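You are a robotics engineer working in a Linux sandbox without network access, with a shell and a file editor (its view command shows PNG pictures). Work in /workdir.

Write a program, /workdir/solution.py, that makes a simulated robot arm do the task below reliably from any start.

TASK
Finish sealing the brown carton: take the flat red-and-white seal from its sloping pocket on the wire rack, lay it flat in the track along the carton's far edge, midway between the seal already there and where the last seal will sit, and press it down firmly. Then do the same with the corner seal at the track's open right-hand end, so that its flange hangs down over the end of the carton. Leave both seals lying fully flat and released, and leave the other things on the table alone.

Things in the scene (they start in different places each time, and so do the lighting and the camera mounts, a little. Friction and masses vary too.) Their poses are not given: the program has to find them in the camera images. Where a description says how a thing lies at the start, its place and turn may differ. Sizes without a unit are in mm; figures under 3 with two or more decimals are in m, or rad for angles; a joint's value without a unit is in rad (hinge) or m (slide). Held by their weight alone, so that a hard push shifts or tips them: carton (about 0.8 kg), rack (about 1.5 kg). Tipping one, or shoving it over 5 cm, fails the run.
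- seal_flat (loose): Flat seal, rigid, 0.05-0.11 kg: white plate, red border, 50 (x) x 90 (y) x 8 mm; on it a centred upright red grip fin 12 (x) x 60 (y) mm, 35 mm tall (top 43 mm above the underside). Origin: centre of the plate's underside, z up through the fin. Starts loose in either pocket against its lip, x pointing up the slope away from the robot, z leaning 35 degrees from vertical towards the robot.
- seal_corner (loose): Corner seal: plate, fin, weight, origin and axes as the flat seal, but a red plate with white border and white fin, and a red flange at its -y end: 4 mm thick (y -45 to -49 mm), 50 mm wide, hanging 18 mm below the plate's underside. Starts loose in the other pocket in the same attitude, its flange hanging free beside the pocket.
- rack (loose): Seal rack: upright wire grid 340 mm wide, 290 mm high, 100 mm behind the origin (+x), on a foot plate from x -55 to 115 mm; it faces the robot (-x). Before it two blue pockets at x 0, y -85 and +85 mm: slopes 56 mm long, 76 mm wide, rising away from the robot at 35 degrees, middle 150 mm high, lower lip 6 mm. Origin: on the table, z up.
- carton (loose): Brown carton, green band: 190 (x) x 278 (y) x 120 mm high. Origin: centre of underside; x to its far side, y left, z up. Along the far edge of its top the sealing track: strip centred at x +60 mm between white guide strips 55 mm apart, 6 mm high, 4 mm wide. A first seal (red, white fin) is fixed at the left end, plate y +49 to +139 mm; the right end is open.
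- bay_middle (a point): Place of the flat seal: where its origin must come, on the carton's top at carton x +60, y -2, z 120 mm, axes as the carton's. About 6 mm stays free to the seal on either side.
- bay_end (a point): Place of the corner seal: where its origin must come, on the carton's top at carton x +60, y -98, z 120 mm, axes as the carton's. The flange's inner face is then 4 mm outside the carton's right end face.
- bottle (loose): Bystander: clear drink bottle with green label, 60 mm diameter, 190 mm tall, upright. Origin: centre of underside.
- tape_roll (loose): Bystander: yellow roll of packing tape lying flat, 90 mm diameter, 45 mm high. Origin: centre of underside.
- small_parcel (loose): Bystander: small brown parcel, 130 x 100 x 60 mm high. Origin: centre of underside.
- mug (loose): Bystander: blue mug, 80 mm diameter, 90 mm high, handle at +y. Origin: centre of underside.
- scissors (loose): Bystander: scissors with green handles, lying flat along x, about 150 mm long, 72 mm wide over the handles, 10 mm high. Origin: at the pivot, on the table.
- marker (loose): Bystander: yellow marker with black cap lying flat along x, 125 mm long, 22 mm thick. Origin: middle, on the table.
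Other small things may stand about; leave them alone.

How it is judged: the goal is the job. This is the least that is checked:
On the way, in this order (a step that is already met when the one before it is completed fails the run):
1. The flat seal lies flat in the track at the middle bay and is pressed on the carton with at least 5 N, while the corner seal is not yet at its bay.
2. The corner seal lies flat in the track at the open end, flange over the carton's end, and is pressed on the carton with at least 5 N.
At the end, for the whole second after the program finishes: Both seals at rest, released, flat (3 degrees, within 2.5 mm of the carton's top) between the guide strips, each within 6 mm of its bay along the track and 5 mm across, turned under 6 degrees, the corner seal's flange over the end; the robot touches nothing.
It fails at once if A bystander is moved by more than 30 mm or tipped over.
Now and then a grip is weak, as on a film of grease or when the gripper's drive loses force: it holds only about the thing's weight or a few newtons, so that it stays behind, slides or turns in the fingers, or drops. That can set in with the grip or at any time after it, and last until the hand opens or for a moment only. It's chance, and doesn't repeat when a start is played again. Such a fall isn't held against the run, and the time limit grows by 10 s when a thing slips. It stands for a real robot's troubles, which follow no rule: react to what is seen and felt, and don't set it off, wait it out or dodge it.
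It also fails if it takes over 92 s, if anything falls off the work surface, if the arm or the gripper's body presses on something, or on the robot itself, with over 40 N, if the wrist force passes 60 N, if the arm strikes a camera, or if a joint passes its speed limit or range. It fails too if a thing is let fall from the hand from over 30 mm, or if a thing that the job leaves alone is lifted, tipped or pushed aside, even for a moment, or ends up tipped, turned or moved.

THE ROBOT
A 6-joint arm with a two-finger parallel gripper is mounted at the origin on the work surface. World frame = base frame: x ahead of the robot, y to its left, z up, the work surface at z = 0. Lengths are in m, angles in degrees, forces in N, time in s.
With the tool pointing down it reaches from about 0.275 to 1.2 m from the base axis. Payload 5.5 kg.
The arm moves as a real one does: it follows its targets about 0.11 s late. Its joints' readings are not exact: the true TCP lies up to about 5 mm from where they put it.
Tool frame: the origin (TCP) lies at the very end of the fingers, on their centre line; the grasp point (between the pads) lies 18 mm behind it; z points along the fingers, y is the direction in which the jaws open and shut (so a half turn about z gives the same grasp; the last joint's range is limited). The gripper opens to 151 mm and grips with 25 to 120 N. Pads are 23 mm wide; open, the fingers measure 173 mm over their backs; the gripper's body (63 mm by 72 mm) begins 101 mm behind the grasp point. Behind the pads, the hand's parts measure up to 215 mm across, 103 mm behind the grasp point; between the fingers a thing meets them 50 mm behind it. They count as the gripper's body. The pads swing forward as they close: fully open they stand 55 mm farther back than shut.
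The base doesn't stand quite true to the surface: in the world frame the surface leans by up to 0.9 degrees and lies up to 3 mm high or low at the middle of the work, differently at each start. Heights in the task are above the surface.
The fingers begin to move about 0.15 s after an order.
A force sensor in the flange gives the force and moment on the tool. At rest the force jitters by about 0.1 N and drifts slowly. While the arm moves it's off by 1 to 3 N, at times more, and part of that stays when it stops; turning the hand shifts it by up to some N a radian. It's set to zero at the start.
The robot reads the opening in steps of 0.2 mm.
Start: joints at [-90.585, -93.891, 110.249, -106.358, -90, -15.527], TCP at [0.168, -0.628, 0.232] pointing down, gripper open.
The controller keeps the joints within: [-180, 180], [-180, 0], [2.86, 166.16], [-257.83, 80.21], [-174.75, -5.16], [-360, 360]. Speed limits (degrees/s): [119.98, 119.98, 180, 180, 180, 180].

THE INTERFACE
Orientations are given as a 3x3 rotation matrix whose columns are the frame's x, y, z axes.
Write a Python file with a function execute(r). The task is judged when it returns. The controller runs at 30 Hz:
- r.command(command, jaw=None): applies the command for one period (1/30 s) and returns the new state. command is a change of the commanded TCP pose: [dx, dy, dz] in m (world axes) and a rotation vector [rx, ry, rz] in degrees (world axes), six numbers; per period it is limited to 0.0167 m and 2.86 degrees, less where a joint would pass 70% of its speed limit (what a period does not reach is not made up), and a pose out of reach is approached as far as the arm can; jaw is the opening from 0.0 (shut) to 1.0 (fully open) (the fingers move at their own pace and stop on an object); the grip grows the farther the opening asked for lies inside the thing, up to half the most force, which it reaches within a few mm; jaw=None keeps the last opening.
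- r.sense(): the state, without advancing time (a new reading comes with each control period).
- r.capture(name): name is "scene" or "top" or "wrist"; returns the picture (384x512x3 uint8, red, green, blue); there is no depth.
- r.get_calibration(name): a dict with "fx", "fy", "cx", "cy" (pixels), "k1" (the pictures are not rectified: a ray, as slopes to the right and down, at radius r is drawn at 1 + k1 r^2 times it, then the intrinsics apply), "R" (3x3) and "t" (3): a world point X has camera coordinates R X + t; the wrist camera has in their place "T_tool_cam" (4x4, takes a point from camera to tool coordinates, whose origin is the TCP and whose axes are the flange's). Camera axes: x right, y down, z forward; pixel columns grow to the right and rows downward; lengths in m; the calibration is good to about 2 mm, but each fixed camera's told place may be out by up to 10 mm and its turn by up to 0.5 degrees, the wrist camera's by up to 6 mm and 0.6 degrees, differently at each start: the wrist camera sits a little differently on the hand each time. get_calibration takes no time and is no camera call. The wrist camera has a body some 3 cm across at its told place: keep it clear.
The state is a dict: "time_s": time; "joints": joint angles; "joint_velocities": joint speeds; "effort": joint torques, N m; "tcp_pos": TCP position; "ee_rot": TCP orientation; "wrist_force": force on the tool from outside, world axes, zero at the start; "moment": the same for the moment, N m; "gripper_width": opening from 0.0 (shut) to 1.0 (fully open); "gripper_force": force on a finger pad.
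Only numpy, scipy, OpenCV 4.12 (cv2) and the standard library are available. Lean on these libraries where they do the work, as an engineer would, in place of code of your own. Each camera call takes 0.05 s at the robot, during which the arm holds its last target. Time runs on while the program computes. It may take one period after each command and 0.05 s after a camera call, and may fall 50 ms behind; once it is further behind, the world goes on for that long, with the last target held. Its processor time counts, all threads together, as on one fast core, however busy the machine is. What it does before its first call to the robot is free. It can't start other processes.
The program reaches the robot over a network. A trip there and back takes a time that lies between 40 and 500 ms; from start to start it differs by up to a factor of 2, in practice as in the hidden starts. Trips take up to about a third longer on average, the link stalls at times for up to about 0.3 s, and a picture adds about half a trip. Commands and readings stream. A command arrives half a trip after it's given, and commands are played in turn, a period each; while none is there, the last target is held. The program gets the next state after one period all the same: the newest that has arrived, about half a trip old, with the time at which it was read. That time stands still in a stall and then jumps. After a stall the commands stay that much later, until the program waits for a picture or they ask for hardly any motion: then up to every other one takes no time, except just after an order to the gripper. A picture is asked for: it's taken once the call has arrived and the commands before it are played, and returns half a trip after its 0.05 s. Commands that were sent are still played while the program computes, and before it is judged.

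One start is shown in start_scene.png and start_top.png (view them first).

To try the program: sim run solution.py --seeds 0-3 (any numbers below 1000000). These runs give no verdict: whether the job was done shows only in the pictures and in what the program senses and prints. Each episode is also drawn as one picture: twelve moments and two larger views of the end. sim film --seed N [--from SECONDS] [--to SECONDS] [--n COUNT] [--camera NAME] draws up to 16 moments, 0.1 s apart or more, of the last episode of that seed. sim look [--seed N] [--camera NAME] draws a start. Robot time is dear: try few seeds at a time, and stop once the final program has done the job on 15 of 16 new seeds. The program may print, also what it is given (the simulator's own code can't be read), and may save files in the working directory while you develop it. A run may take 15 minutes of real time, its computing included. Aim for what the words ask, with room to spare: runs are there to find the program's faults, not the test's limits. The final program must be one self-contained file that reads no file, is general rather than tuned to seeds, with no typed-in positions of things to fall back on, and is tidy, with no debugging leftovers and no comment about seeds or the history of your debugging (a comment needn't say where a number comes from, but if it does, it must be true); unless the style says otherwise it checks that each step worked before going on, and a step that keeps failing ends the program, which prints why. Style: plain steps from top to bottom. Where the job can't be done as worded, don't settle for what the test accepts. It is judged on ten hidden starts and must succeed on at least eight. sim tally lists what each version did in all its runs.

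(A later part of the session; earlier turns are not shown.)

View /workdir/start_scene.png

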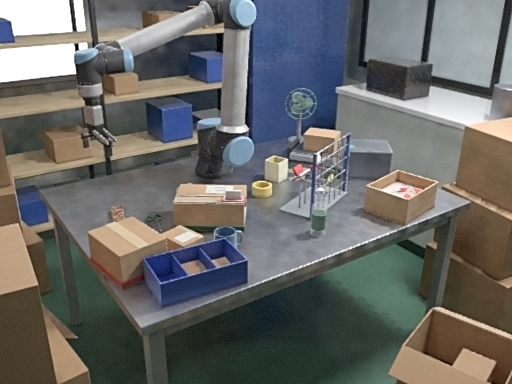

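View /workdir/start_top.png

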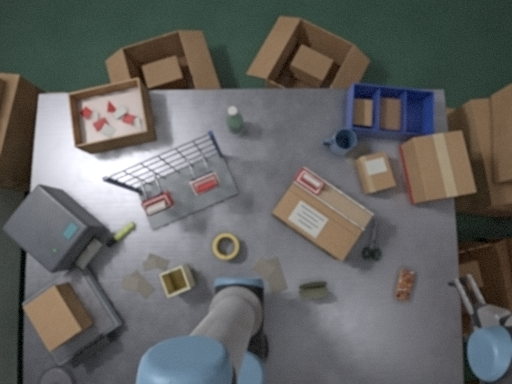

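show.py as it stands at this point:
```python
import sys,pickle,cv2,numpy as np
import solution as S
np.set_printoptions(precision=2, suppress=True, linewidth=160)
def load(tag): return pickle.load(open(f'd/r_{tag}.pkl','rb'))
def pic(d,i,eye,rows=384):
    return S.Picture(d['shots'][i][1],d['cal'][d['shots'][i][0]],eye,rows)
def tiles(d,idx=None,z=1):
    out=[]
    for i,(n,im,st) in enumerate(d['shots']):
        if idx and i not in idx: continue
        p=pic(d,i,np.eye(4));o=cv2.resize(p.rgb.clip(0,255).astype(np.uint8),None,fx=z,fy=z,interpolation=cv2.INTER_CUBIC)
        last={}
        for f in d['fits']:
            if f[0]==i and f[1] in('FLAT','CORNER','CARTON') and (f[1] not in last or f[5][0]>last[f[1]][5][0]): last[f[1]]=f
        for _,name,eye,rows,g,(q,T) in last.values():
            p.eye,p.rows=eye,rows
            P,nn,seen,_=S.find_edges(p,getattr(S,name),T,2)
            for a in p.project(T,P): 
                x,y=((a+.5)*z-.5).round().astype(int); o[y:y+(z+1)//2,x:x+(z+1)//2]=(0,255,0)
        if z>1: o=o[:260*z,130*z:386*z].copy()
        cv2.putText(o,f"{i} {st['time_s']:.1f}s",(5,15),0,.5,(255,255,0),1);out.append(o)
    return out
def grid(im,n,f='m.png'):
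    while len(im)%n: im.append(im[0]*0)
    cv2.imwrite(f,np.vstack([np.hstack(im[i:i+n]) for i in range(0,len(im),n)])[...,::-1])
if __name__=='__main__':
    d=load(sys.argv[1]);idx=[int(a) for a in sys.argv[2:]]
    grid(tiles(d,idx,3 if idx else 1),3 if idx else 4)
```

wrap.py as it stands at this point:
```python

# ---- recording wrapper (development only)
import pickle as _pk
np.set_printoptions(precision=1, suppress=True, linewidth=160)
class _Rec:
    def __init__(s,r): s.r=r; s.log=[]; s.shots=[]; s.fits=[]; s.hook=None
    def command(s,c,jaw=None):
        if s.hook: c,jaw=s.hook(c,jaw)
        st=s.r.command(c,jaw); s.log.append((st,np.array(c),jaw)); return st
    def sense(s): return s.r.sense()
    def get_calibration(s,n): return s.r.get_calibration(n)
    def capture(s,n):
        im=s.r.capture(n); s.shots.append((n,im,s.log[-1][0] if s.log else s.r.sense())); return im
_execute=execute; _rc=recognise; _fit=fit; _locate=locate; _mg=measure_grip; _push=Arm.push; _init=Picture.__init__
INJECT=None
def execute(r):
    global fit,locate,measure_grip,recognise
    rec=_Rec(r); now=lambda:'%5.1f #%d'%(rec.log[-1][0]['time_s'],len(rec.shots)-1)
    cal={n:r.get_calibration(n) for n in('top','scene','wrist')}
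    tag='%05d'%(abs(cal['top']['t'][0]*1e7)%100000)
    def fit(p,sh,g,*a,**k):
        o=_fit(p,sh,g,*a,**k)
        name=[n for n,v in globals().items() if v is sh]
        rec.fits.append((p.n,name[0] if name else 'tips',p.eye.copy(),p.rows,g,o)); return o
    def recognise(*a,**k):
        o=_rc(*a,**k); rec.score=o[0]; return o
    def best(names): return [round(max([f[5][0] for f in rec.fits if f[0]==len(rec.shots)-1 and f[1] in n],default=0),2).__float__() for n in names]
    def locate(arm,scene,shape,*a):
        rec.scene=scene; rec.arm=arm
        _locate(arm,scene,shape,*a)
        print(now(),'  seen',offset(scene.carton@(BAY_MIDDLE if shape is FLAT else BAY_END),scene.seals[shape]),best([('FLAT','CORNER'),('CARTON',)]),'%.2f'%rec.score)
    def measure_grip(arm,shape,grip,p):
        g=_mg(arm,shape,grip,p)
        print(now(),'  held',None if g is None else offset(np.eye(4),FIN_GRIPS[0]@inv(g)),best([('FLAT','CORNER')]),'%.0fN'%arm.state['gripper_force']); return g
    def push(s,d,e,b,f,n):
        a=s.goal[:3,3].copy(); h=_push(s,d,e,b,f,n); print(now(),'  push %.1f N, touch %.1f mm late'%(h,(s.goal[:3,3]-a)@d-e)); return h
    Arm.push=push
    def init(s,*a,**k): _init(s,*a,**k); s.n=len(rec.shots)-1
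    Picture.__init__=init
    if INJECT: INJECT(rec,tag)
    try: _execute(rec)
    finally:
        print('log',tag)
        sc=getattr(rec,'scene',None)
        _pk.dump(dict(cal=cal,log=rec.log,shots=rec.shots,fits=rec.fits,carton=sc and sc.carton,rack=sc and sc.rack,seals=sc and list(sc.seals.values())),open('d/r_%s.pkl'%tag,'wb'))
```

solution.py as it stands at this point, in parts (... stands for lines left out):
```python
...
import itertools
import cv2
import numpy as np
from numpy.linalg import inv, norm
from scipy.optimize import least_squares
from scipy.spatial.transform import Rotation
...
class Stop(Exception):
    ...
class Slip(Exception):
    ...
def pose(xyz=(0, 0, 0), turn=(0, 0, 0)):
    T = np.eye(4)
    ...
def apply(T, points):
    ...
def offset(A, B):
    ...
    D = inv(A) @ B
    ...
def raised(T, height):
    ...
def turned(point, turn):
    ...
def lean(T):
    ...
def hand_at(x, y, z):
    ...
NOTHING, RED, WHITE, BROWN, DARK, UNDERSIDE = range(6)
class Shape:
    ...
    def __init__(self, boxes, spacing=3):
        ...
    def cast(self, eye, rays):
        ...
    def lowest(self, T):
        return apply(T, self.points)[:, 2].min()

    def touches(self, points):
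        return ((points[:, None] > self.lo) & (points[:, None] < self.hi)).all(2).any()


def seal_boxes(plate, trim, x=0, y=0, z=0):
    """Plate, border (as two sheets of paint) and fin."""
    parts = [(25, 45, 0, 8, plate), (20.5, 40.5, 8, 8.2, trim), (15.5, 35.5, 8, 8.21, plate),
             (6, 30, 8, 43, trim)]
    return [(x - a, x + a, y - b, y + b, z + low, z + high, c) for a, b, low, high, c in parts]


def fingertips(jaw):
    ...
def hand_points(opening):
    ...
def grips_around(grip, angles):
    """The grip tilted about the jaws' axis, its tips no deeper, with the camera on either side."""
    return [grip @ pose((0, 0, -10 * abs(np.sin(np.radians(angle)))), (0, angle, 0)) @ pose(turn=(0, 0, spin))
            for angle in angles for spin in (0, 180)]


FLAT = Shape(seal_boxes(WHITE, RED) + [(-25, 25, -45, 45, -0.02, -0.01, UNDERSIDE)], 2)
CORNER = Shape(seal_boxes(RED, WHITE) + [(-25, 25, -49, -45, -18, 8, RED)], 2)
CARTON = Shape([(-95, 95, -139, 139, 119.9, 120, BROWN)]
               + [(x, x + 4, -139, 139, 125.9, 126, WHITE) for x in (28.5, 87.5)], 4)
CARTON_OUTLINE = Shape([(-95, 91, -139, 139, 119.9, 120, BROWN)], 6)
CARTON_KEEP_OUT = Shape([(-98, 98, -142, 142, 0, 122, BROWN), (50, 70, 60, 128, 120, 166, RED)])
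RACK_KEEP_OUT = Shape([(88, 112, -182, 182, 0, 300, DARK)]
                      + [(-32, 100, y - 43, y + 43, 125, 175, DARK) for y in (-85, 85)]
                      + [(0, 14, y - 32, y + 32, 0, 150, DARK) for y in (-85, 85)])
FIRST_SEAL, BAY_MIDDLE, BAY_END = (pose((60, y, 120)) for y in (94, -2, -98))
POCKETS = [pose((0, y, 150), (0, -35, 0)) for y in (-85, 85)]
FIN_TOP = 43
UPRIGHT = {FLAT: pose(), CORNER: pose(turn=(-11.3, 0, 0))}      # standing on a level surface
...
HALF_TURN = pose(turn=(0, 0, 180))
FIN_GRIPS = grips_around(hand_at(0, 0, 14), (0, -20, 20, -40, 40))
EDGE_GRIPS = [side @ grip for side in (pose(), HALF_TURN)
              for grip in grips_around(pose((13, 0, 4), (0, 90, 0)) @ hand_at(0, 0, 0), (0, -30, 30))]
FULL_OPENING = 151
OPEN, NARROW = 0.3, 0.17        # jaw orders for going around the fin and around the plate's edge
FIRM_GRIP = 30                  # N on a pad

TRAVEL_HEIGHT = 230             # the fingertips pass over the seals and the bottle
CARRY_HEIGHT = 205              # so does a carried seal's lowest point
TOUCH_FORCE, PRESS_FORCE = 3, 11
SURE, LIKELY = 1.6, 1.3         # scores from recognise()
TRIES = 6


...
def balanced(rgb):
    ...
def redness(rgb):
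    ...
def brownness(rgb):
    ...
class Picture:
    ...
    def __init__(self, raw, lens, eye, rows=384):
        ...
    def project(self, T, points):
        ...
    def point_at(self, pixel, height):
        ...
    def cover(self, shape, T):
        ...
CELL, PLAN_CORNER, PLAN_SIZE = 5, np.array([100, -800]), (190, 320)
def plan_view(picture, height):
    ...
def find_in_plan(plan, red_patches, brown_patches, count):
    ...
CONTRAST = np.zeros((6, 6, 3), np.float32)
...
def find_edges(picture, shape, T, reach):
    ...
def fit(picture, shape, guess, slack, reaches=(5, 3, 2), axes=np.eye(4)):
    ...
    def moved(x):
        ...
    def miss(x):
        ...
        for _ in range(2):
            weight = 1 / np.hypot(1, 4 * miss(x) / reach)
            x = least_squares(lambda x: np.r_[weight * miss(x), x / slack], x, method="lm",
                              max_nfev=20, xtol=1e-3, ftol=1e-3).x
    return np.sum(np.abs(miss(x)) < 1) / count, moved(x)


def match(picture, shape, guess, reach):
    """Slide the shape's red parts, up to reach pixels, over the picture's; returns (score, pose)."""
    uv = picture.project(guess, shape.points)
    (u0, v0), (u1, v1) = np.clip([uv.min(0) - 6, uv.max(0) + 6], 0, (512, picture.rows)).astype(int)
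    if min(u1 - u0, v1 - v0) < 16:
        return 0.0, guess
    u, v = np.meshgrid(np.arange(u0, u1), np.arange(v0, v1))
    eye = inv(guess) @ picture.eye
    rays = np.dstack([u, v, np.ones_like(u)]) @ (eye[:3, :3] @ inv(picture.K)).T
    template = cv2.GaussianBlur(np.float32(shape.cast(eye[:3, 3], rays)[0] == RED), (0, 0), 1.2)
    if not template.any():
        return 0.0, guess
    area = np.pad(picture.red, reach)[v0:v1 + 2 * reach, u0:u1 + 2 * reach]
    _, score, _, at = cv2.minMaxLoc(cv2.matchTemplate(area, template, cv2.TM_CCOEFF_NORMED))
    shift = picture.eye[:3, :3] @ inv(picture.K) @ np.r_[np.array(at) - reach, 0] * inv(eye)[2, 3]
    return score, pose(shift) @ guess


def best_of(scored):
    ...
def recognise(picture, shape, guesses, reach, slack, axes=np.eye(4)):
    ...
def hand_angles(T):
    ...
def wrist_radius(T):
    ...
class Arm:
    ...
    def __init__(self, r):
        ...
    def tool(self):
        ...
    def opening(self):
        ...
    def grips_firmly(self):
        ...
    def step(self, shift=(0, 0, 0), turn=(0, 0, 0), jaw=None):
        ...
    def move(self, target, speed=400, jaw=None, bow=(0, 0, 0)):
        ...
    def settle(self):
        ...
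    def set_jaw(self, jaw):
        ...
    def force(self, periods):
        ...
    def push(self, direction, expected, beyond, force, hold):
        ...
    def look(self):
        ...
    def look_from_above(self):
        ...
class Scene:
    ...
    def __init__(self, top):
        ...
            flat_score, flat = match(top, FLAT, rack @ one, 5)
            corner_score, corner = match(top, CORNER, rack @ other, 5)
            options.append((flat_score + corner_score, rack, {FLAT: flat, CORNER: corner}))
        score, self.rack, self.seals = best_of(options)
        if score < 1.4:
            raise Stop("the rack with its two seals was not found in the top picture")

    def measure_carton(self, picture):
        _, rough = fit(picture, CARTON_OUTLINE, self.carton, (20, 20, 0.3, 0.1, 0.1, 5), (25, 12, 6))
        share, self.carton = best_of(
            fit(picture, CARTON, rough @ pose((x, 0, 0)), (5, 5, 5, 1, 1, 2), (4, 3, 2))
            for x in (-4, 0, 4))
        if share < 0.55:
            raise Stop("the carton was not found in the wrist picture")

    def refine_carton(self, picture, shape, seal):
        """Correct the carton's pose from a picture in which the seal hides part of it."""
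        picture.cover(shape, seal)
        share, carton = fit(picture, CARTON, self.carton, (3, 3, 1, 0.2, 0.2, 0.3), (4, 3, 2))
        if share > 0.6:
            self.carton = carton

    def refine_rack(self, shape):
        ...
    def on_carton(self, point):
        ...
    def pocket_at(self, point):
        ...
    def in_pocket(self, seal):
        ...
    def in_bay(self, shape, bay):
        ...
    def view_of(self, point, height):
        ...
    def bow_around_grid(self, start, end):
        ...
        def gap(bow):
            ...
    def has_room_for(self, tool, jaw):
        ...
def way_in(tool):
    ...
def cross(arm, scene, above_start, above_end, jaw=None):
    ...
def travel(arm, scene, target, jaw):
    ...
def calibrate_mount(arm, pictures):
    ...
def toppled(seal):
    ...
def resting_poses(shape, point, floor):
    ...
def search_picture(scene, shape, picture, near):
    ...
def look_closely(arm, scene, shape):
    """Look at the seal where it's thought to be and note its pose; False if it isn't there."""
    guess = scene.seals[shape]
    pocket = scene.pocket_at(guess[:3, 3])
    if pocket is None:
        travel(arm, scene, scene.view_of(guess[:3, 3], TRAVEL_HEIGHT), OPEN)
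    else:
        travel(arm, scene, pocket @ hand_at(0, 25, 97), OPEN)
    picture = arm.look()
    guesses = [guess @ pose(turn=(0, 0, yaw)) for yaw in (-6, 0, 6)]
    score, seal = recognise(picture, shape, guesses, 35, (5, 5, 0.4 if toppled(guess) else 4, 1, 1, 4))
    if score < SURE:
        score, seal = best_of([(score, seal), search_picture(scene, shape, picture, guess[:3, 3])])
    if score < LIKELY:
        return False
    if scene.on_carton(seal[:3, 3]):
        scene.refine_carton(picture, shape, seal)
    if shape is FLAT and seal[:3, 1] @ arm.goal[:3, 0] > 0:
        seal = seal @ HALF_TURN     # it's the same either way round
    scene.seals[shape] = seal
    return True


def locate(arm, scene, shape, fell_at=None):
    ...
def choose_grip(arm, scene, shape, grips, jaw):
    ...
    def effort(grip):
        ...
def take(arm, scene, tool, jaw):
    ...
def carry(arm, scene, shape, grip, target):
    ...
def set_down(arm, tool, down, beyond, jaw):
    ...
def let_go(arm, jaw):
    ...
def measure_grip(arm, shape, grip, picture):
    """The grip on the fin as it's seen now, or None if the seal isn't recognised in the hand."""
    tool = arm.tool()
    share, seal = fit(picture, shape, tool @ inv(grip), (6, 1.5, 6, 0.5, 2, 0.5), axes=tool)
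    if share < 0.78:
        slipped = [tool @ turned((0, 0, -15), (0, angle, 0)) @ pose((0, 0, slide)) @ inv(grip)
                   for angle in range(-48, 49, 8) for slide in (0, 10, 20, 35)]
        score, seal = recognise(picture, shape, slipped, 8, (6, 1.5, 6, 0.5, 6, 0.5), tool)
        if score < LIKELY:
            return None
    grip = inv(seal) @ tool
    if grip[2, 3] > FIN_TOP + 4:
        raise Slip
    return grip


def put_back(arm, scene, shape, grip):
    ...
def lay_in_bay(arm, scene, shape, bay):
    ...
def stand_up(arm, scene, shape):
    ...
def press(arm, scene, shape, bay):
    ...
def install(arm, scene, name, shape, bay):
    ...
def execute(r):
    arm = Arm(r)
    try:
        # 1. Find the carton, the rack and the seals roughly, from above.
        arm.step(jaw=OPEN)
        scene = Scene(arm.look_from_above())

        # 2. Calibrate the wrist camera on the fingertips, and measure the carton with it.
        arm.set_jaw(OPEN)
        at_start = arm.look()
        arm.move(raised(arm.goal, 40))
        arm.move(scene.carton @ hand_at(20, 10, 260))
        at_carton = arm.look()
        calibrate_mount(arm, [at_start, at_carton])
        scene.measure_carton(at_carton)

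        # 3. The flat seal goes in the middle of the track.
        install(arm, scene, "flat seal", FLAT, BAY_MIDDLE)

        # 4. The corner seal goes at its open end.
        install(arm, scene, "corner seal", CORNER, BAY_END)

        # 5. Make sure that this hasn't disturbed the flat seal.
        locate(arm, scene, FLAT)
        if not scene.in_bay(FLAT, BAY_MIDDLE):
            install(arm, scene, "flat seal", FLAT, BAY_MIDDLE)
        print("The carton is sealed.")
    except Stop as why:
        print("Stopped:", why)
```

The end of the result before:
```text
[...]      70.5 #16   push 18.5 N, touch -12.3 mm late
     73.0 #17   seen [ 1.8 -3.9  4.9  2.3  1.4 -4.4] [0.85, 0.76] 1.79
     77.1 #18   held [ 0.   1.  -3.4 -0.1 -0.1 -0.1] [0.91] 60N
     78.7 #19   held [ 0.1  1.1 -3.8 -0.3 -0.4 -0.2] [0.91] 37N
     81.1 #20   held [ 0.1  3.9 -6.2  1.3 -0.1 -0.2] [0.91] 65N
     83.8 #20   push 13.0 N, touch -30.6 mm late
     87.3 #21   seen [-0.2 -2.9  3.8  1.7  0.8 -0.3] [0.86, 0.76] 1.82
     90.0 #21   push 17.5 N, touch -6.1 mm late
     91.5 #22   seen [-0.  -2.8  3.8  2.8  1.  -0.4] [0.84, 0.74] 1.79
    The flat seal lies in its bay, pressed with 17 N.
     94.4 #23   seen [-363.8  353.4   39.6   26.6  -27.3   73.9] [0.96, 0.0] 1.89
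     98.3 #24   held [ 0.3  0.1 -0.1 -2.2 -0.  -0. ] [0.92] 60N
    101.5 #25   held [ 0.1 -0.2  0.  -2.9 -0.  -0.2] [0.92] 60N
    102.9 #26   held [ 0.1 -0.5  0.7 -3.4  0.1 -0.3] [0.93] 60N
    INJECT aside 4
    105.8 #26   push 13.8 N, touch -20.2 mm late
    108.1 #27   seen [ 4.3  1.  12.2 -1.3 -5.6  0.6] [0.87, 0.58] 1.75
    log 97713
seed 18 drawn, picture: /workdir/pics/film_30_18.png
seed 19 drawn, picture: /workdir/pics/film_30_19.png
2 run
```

```bash
cd /workdir; python3 - <<'E'
from show import *
from solution import *
d=load('97713')
for f in d['fits']:
    if f[1].startswith('CARTON') and f[0]<8: print(f[0],f[1],round(f[5][0],2),offset(f[4],f[5][1]),offset(np.eye(4),f[5][1]))
grid(tiles(d,[0,2,5,6,7,9],1),3)
E
```

View /workdir/m.png

```text
2 CARTON_OUTLINE 0.01 [11.53  9.   -0.81  0.09  0.01  0.48] [ 644.62 -185.51   -0.81    0.09   -0.02  -39.52]
2 CARTON 0.41 [-1.72 -0.03  2.42  0.26 -0.9   0.52] [ 640.18 -181.89    1.61    0.03   -0.97  -39.  ]
2 CARTON 0.71 [ 2.88  0.01  0.35 -0.16 -0.85  0.18] [ 646.84 -187.33   -0.46   -0.36   -0.77  -39.34]
2 CARTON 0.71 [-0.96 -0.    0.3  -0.19 -0.93  0.18] [ 646.96 -187.45   -0.51   -0.42   -0.84  -39.34]
5 CARTON 0.76 [-0.02 -0.   -0.12 -0.04 -0.09  0.03] [ 646.83 -187.33   -0.58   -0.43   -0.85  -39.31]
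6 CARTON 0.78 [-0.49  0.    0.02 -0.01 -0.03 -0.04] [ 646.45 -187.02   -0.57   -0.45   -0.87  -39.35]
7 CARTON 0.73 [ 0.47  0.01  0.17 -0.06 -0.01  0.06] [ 646.82 -187.3    -0.39   -0.51   -0.86  -39.29]
```

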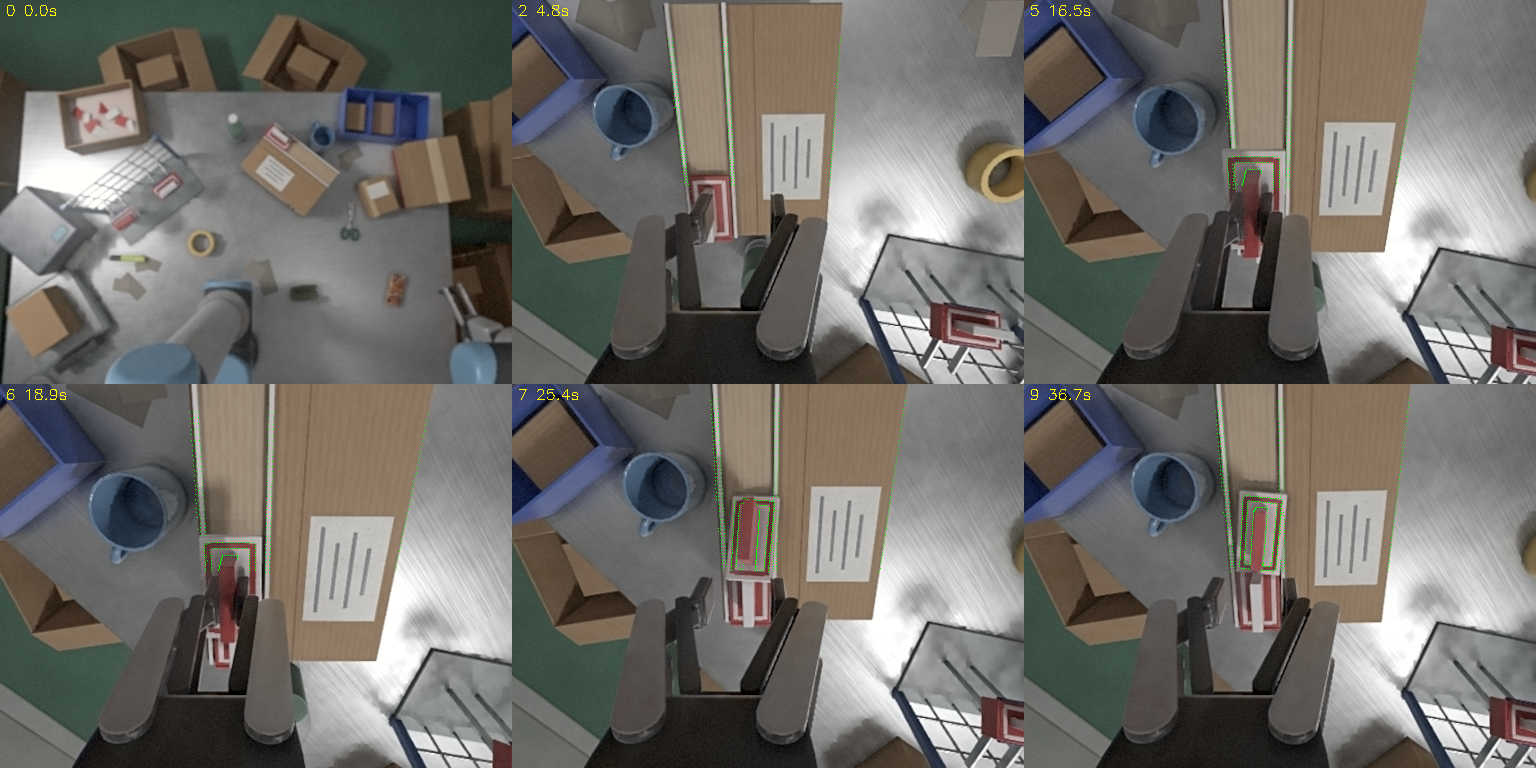

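```bash
cd /workdir; python3 - <<'E'
h=open('head.py').read()
h=h.replace("CARTON = Shape([(-95, 95","FIXED = Shape(seal_boxes(RED, WHITE))\nCARTON = Shape([(-95, 95",1)
h=h.replace('''def seal_boxes(plate, trim, x=0, y=0, z=0):''','''def seal_boxes(plate, trim):''').replace("return [(x - a, x + a, y - b, y + b, z + low, z + high, c) for a, b, low, high, c in parts]","return [(-x, x, -y, y, low, high, colour) for x, y, low, high, colour in parts]")
h=h.replace('''def match(picture, shape, guess, reach):''','''def match(picture, shape, guess, reach, rows=None):''').replace("(512, picture.rows)).astype(int)","(512, rows or picture.rows)).astype(int)")
open('head.py','w').write(h)
s=open('tail.py').read()
def sub(a,b,new):
    global s
    i=s.index(a);j=s.index(b,i);s=s[:i]+new+s[j:]
sub("    def measure_carton(","    def refine_carton(",'''    def measure_carton(self, picture):
        """Fit the carton's outline and guide strips; True if its fixed seal is where that puts it."""
        _, first = match(picture, FIXED, self.carton @ FIRST_SEAL, 30, ROWS_BETWEEN_FINGERS)
        _, rough = fit(picture, CARTON_OUTLINE, first @ inv(FIRST_SEAL), (20, 20, 0.3, 0.1, 0.1, 5), (20, 12, 6))
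        share, self.carton = best_of(
            fit(picture, CARTON, rough @ pose((x, 0, 0)), (5, 5, 5, 1, 1, 2), (4, 3, 2))
            for x in (-4, 0, 4))
        likeness, first = match(picture, FIXED, self.carton @ FIRST_SEAL, 30, ROWS_BETWEEN_FINGERS)
        return share > 0.55 and likeness > 0.6 and norm(offset(self.carton @ FIRST_SEAL, first)) < 4

''')
s=s.replace("(6, 1.5, 6, 0.5, 2, 0.5)","(6, 1.5, 6, 0.5, 1, 0.5)")
sub("        arm.move(scene.carton @ hand_at(20","        # 3.",'''        arm.move(scene.carton @ CARTON_VIEW)
        at_carton = arm.look()
        calibrate_mount(arm, [at_start, at_carton])
        if not scene.measure_carton(at_carton):
            arm.move(scene.carton @ CARTON_VIEW)
            if not scene.measure_carton(arm.look()):
                raise Stop("the carton was not found in the wrist picture")

''')
open('tail.py','w').write(s)
h=open('head.py').read()
h=h.replace("TRAVEL_HEIGHT = 230","CARTON_VIEW = hand_at(60, -25, 270)     # shows the open end, and the fixed seal between the fingers\nROWS_BETWEEN_FINGERS = 280\nTRAVEL_HEIGHT = 230")
open('head.py','w').write(h)
w=open('wrap.py').read()
w=w.replace("    Arm.push=push\n","""    Arm.push=push
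    mc=Scene.measure_carton
    def measure_carton(s,p):
        c=s.carton;ok=mc(s,p);l,f=match(p,FIXED,s.carton@FIRST_SEAL,30,280)
        print(now(),'  carton',ok,offset(c,s.carton),best([('CARTON',),('tips',)]),'fixed seal %.2f'%l,offset(s.carton@FIRST_SEAL,f)[:3],'end row %.0f'%p.project(s.carton,(0,-139,120))[1]);return ok
    Scene.measure_carton=measure_carton
""")
open('wrap.py','w').write(w)
E
cat head.py tail.py > solution.py; cat solution.py wrap.py > dev.py; sim run dev.py --seeds 19-22
```

```text
seed 19: ran (60.3 s, 0.57 s of it while the program computed)
  peaks (forces smoothed over 0.04 s; joint_speed as a share of its limit): {'wrist_N': 21.01, 'joint_speed': 0.4}
  printed:
      4.7 #2   carton True [ 15.1 -20.5  -0.9  -0.2  -0.9   0.6] [0.86, 1.0] fixed seal 0.89 [0.  1.3 0.5] end row 41
      8.9 #3   seen [-533.6  317.7   40.1   23.5  -31.3   73.8] [0.95, 0.0] 1.90
     12.8 #4   held [-0.2  0.7  0.2 -0.3 -0.4 -0. ] [0.91] 60N
     16.7 #5   held [-0.   0.3  1.4 -0.5 -0.6 -0.1] [0.91] 60N
     18.0 #6   held [ 0.   0.3  1.1 -0.6 -0.8 -0.1] [0.9] 60N
     23.7 #6   push 9.4 N, touch 0.3 mm late
     26.0 #7   seen [ 0.4 -0.3 -2.2 -0.8  0.4 -0.4] [0.89, 0.9] 1.84
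     30.2 #7   push 19.1 N, touch -0.5 mm late
     31.6 #8   seen [ 0.7 -0.3 -2.  -1.3  0.8 -0.7] [0.89, 0.92] 1.84
    The flat seal lies in its bay, pressed with 19 N.
     34.4 #9   seen [-368.4  375.4   39.2   26.9  -26.9   75.3] [0.96, 0.0] 1.89
     38.3 #10   held [ 0.  -0.   0.4 -1.8 -0.1 -0. ] [0.92] 60N
     41.6 #11   held [-0.   0.1 -0.3 -2.1 -0.1 -0.1] [0.92] 60N
     43.0 #12   held [-0.1 -0.6  0.6 -3.3 -0.3 -0.2] [0.95] 60N
     48.9 #12   push 10.1 N, touch -0.2 mm late
     51.1 #13   seen [-0.5  0.4  0.2  1.6  0.5 -0.1] [0.95, 0.79] 1.89
     55.6 #13   push 18.8 N, touch -0.2 mm late
     57.1 #14   seen [-0.1  0.3  0.1  1.6  0.6 -0.2] [0.97, 0.79] 1.89
    The corner seal lies in its bay, pressed with 19 N.
     58.6 #15   seen [ 0.6 -0.5 -1.9 -1.6  0.8 -0.6] [0.88, 0.86] 1.77
    The carton is sealed.
    log 97713
seed 20: ran (53.53 s, 0.67 s of it while the program computed)
  peaks (forces smoothed over 0.04 s; joint_speed as a share of its limit): {'wrist_N': 19.64, 'joint_speed': 0.4}
  printed:
      3.9 #2   carton True [ 7.2  1.1  2.2 -0.1 -1.6 -0.4] [0.9, 1.0] fixed seal 0.91 [0.  1.3 0.5] end row 61
      7.2 #3   seen [-143.6  272.    32.    11.5  -33.8   34.7] [0.91, 0.0] 1.88
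     10.9 #4   held [-0.3 -0.1 -1.6 -0.4 -0.3 -0. ] [0.9] 60N
     13.3 #5   held [-0.2 -0.2 -1.4 -0.6 -0.4 -0. ] [0.92] 60N
     14.4 #6   held [-0.2 -0.2 -1.6 -0.8 -0.5 -0. ] [0.9] 60N
     19.1 #6   push 9.2 N, touch 1.0 mm late
     21.3 #7   seen [ 1.7 -0.5 -2.4 -0.5  0.5 -0.6] [0.87, 0.93] 1.83
     25.4 #7   push 18.1 N, touch 0.5 mm late
     26.7 #8   seen [ 2.1 -0.7 -2.5 -0.9  0.8 -0.5] [0.86, 0.93] 1.82
    The flat seal lies in its bay, pressed with 18 N.
     29.6 #9   seen [-242.1  507.3   34.3   11.5  -33.1   35. ] [0.98, 0.0] 1.93
     33.5 #10   held [ 0.1 -0.1 -1.7 -0.6 -0.   0. ] [0.94] 60N
     37.1 #11   held [-0.3 -0.3 -0.4 -0.1  0.1 -0.1] [0.96] 60N
     38.4 #12   held [-0.2 -0.8  0.9 -0.4 -0.2 -0.1] [0.85] 60N
     43.1 #12   push 11.5 N, touch -0.4 mm late
     45.3 #13   seen [ 0.4  0.8 -1.4  1.6  0.2  0.1] [0.93, 0.91] 1.86
     49.2 #13   push 17.6 N, touch 0.8 mm late
     50.6 #14   seen [ 1.1  0.6 -2.5  2.   0.1  0. ] [0.9, 0.91] 1.83
    The corner seal lies in its bay, pressed with 18 N.
     52.0 #15   seen [ 2.2 -1.1 -2.2 -1.3  0.8 -0.7] [0.88, 0.86] 1.78
    The carton is sealed.
    log 88310
seed 21: ran (54.59 s, 0.71 s of it while the program computed)
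  peaks (forces smoothed over 0.04 s; joint_speed as a share of its limit): {'wrist_N': 20.69, 'joint_speed': 0.42}
  printed:
      4.1 #2   carton True [  8.1 -16.9   3.2  -1.1  -0.1   1.8] [0.86, 1.0] fixed seal 0.92 [0.  1.3 0.5] end row 44
      7.1 #3   seen [-201.4  293.9   31.    14.1  -33.5   43.3] [0.9, 0.0] 1.87
     10.9 #4   held [-0.2  0.3  2.2 -0.3 -0.3  0. ] [0.91] 60N
     13.4 #5   held [-0.1  0.1  2.3 -0.6 -0.5  0. ] [0.91] 60N
     14.5 #6   held [-0.1  0.1  2.  -0.7 -0.6  0.1] [0.9] 60N
     19.4 #6   push 9.1 N, touch 0.2 mm late
     21.6 #7   seen [ 0.4 -0.3 -2.3 -0.6  0.9 -0.4] [0.84, 0.89] 1.80
     25.5 #7   push 18.4 N, touch 0.4 mm late
     26.9 #8   seen [ 0.8 -0.4 -1.7 -1.1  0.9 -0.3] [0.86, 0.88] 1.83
    The flat seal lies in its bay, pressed with 18 N.
     29.9 #9   seen [-322.5  510.4   35.3   15.8  -32.6   43.8] [0.98, 0.0] 1.95
     33.6 #10   held [-0.2 -0.3  1.4 -1.4  0.1  0.2] [0.94] 60N
     37.1 #11   held [-0.2  0.4 -1.2 -1.7  0.1  0.2] [0.92] 60N
     38.4 #12   held [-0.4 -0.8  1.8 -2.7  0.   0.1] [0.95] 60N
     43.5 #12   push 11.5 N, touch -0.6 mm late
     45.7 #13   seen [0.7 0.5 0.  1.5 0.1 0.1] [0.95, 0.75] 1.87
     49.8 #13   push 17.8 N, touch 0.7 mm late
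     51.4 #14   seen [ 1.   0.6 -0.6  2.   0.   0. ] [0.95, 0.78] 1.87
    The corner seal lies in its bay, pressed with 18 N.
     53.0 #15   seen [ 0.7 -0.8 -1.2 -1.6  1.  -0.4] [0.88, 0.85] 1.79
    The carton is sealed.
    log 36648
seed 22: ran (54.74 s, 0.62 s of it while the program computed)
  peaks (forces smoothed over 0.04 s; joint_speed as a share of its limit): {'wrist_N': 22.09, 'joint_speed': 0.36}
  printed:
      4.2 #2   carton True [ 5.6 -7.3 -1.3 -0.7 -0.3 -1.2] [0.87, 1.0] fixed seal 0.92 [-0.   1.3  0.5] end row 57
      7.8 #3   seen [-221.8  395.    34.7   16.1  -33.    51.2] [0.91, 0.0] 1.88
     11.4 #4   held [-0.1  0.7  0.1 -0.3 -0.3 -0.1] [0.89] 60N
     14.3 #5   held [-0.   0.8 -0.4 -0.4 -0.6 -0. ] [0.91] 60N
     15.4 #6   held [ 0.   0.8 -0.5 -0.6 -0.8 -0. ] [0.91] 60N
     20.4 #6   push 9.4 N, touch 0.3 mm late
     22.5 #7   seen [ 1.  -0.5 -3.4 -1.   0.4 -0.4] [0.87, 0.89] 1.84
     26.5 #7   push 19.7 N, touch -0.0 mm late
     27.9 #8   seen [ 1.5 -0.6 -3.3 -1.6  0.6 -0.6] [0.9, 0.93] 1.87
    The flat seal lies in its bay, pressed with 20 N.
     30.4 #9   seen [-87.  389.   32.6  20.8 -30.   53.1] [0.92, 0.0] 1.87
     34.1 #10   held [-0.2 -0.2  0.1 -2.5 -0.2  0. ] [0.9] 60N
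     36.8 #11   held [-0.1  0.1 -3.1 -4.1 -0.1  0.1] [0.99] 60N
     38.1 #12   held [-0.1 -0.7 -1.9 -5.2 -0.2  0.1] [0.97] 60N
     43.6 #12   push 11.1 N, touch 0.3 mm late
     45.9 #13   seen [-0.1  0.1 -2.2  1.2  0.4  0.2] [0.96, 0.83] 1.89
     49.9 #13   push 20.0 N, touch 0.3 mm late
     51.4 #14   seen [ 0.2 -0.3 -2.4  1.4  0.5  0. ] [0.96, 0.9] 1.87
    The corner seal lies in its bay, pressed with 20 N.
     53.1 #15   seen [ 1.4 -1.1 -3.5 -2.1  0.7 -0.4] [0.87, 0.87] 1.81
    The carton is sealed.
    log 58472
seed 19 drawn, picture: /workdir/pics/film_34_19.png
seed 20 drawn, picture: /workdir/pics/film_34_20.png
seed 21 drawn, picture: /workdir/pics/film_34_21.png
seed 22 drawn, picture: /workdir/pics/film_34_22.png
4 run
```

```bash
cd /workdir; python3 - <<'E'
s=open('tail.py').read()
s=s.replace('''    if pocket is None:
        travel(arm, scene, scene.view_of(guess[:3, 3], TRAVEL_HEIGHT), OPEN)
    else:
        travel(arm, scene, pocket @ hand_at(0, 25, 97), OPEN)
''','''    if pocket is None:
        view, slack = scene.view_of(guess[:3, 3], TRAVEL_HEIGHT), (5, 5, 0.4 if toppled(guess) else 4, 1, 1, 4)
    else:
        view, slack = pocket @ hand_at(0, 25, 97), (5, 5, 4, 0.25, 0.25, 4)
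    travel(arm, scene, view, OPEN)
''').replace("35, (5, 5, 0.4 if toppled(guess) else 4, 1, 1, 4))","35, slack)")
open('tail.py','w').write(s)
E
cat > inj3.py <<'E'

def INJECT(rec,tag):
    global set_down
    def set_down(arm,tool,down,beyond,jaw):
        sc=rec.scene;grip=inv(sc.carton@BAY_MIDDLE)@tool
        def probe(n,rest=True):
            if rest: arm.settle()
            p=Picture(arm.r.capture('wrist'),arm.lens,arm.tool()@arm.mount,190);T=arm.tool()
            s=_fit(p,FLAT,T@inv(grip),(6,1.5,6,.5,1,.5),axes=T)[1];p.cover(FLAT,s);c=_fit(p,CARTON,sc.carton,(3,3,1,.2,.2,.3),(4,3,2))[1]
            np.set_printoptions(precision=2);print(n,'seal in bay',offset(c@BAY_MIDDLE,s)[:3],'carton moved',offset(sc.carton@BAY_MIDDLE,c@BAY_MIDDLE)[:3],'by joints',offset(sc.carton@BAY_MIDDLE,T@inv(grip))[:3])
        probe('33');arm.move(pose(-33*down)@tool);probe('33 aligned');arm.move(pose(-7*down)@tool,20);probe('7')
        arm.push(down,7,4,TOUCH_FORCE,1);probe('down');arm.set_jaw(jaw);probe('open');arm.move(way_in(arm.goal),250);locate(arm,sc,FLAT);raise Stop('done')
E
cat head.py tail.py > solution.py; cat solution.py wrap.py inj3.py > dev.py; sim run dev.py --seeds 20,3
```

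```text
seed 20: ran (23.65 s, 0.57 s of it while the program computed)
  peaks (forces smoothed over 0.04 s; joint_speed as a share of its limit): {'wrist_N': 9.74, 'joint_speed': 0.4}
  printed:
      3.9 #2   carton True [ 7.3  1.2  2.4 -0.1 -1.7 -0.4] [0.91, 1.0] fixed seal 0.91 [0.  1.3 0.5] end row 61
      7.1 #3   seen [-143.6  272.2   31.4   11.7  -32.6   34.8] [0.9, 0.0] 1.87
     10.7 #4   held [-0.  -0.3 -0.3 -0.4 -0.5 -0. ] [0.91] 60N
     13.1 #5   held [ 0.2 -0.3 -0.9 -0.8 -0.9 -0. ] [0.91] 60N
     14.1 #6   held [ 0.3 -0.4 -1.  -1.  -1.  -0.1] [0.9] 60N
    33 seal in bay [ 0.44  0.05 32.16] carton moved [ 0.07 -0.04  0.31] by joints [ 0.45  0.06 32.52]
    33 aligned seal in bay [-0.08  0.02 32.48] carton moved [ 0.16 -0.04  0.24] by joints [ 0.04 -0.   32.93]
    7 seal in bay [0.2  0.02 6.69] carton moved [-0.26  0.02  0.13] by joints [-0.08  0.02  7.15]
     19.4 #9   push 9.9 N, touch 1.0 mm late
    down seal in bay [ 0.53 -0.04 -1.2 ] carton moved [-0.31 -0.01 -0.08] by joints [ 0.13 -0.06 -0.95]
    open seal in bay [ 0.06 -0.16 -0.39] carton moved [-0.33  0.01 -0.1 ] by joints [-0.    0.   -1.04]
     22.1 #12   seen [ 0.25 -0.25 -2.78 -0.76  0.73 -0.18] [0.88, 0.93] 1.84
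    Stopped: done
    log 88310
seed 3: ran (25.21 s, 0.5 s of it while the program computed)
  peaks (forces smoothed over 0.04 s; joint_speed as a share of its limit): {'wrist_N': 10.95, 'joint_speed': 0.38}
  printed:
      4.0 #2   carton True [ 8.9 -1.7 -2.5  0.5 -1.5  1. ] [0.89, 1.0] fixed seal 0.91 [0.  1.3 0.5] end row 57
      7.3 #3   seen [-162.1  405.4   33.1   12.8  -32.1   40.2] [0.87, 0.0] 1.84
     10.9 #4   held [ 0.3  0.3 -1.  -0.4 -0.5 -0. ] [0.93] 60N
     13.8 #5   held [ 0.1  0.1 -3.7 -0.7 -0.8 -0. ] [0.93] 65N
     15.2 #6   held [ 0.2  0.  -4.  -1.  -0.9 -0. ] [0.94] 65N
    33 seal in bay [ 0.42 -0.14 31.95] carton moved [-0.02  0.02  0.15] by joints [ 0.35 -0.07 32.05]
    33 aligned seal in bay [ 0.06 -0.05 32.7 ] carton moved [ 0.03 -0.02  0.05] by joints [ 0.01 -0.01 32.89]
    7 seal in bay [ 0.28 -0.12  6.7 ] carton moved [-0.33  0.12  0.24] by joints [-0.1   0.02  7.12]
     20.9 #9   push 10.8 N, touch 0.8 mm late
    down seal in bay [ 0.66 -0.4  -1.04] carton moved [-0.4   0.19  0.03] by joints [ 0.12 -0.06 -0.69]
    open seal in bay [ 0.55 -0.05 -1.46] carton moved [-0.39  0.15  0.02] by joints [ 0.   -0.   -0.76]
     23.6 #12   seen [ 0.54 -0.76 -2.15 -1.03  0.68 -0.3 ] [0.89, 0.9] 1.84
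    Stopped: done
    log 13070
seed 3 drawn, picture: /workdir/pics/film_36_3.png
seed 20 drawn, picture: /workdir/pics/film_36_20.png
2 run
```

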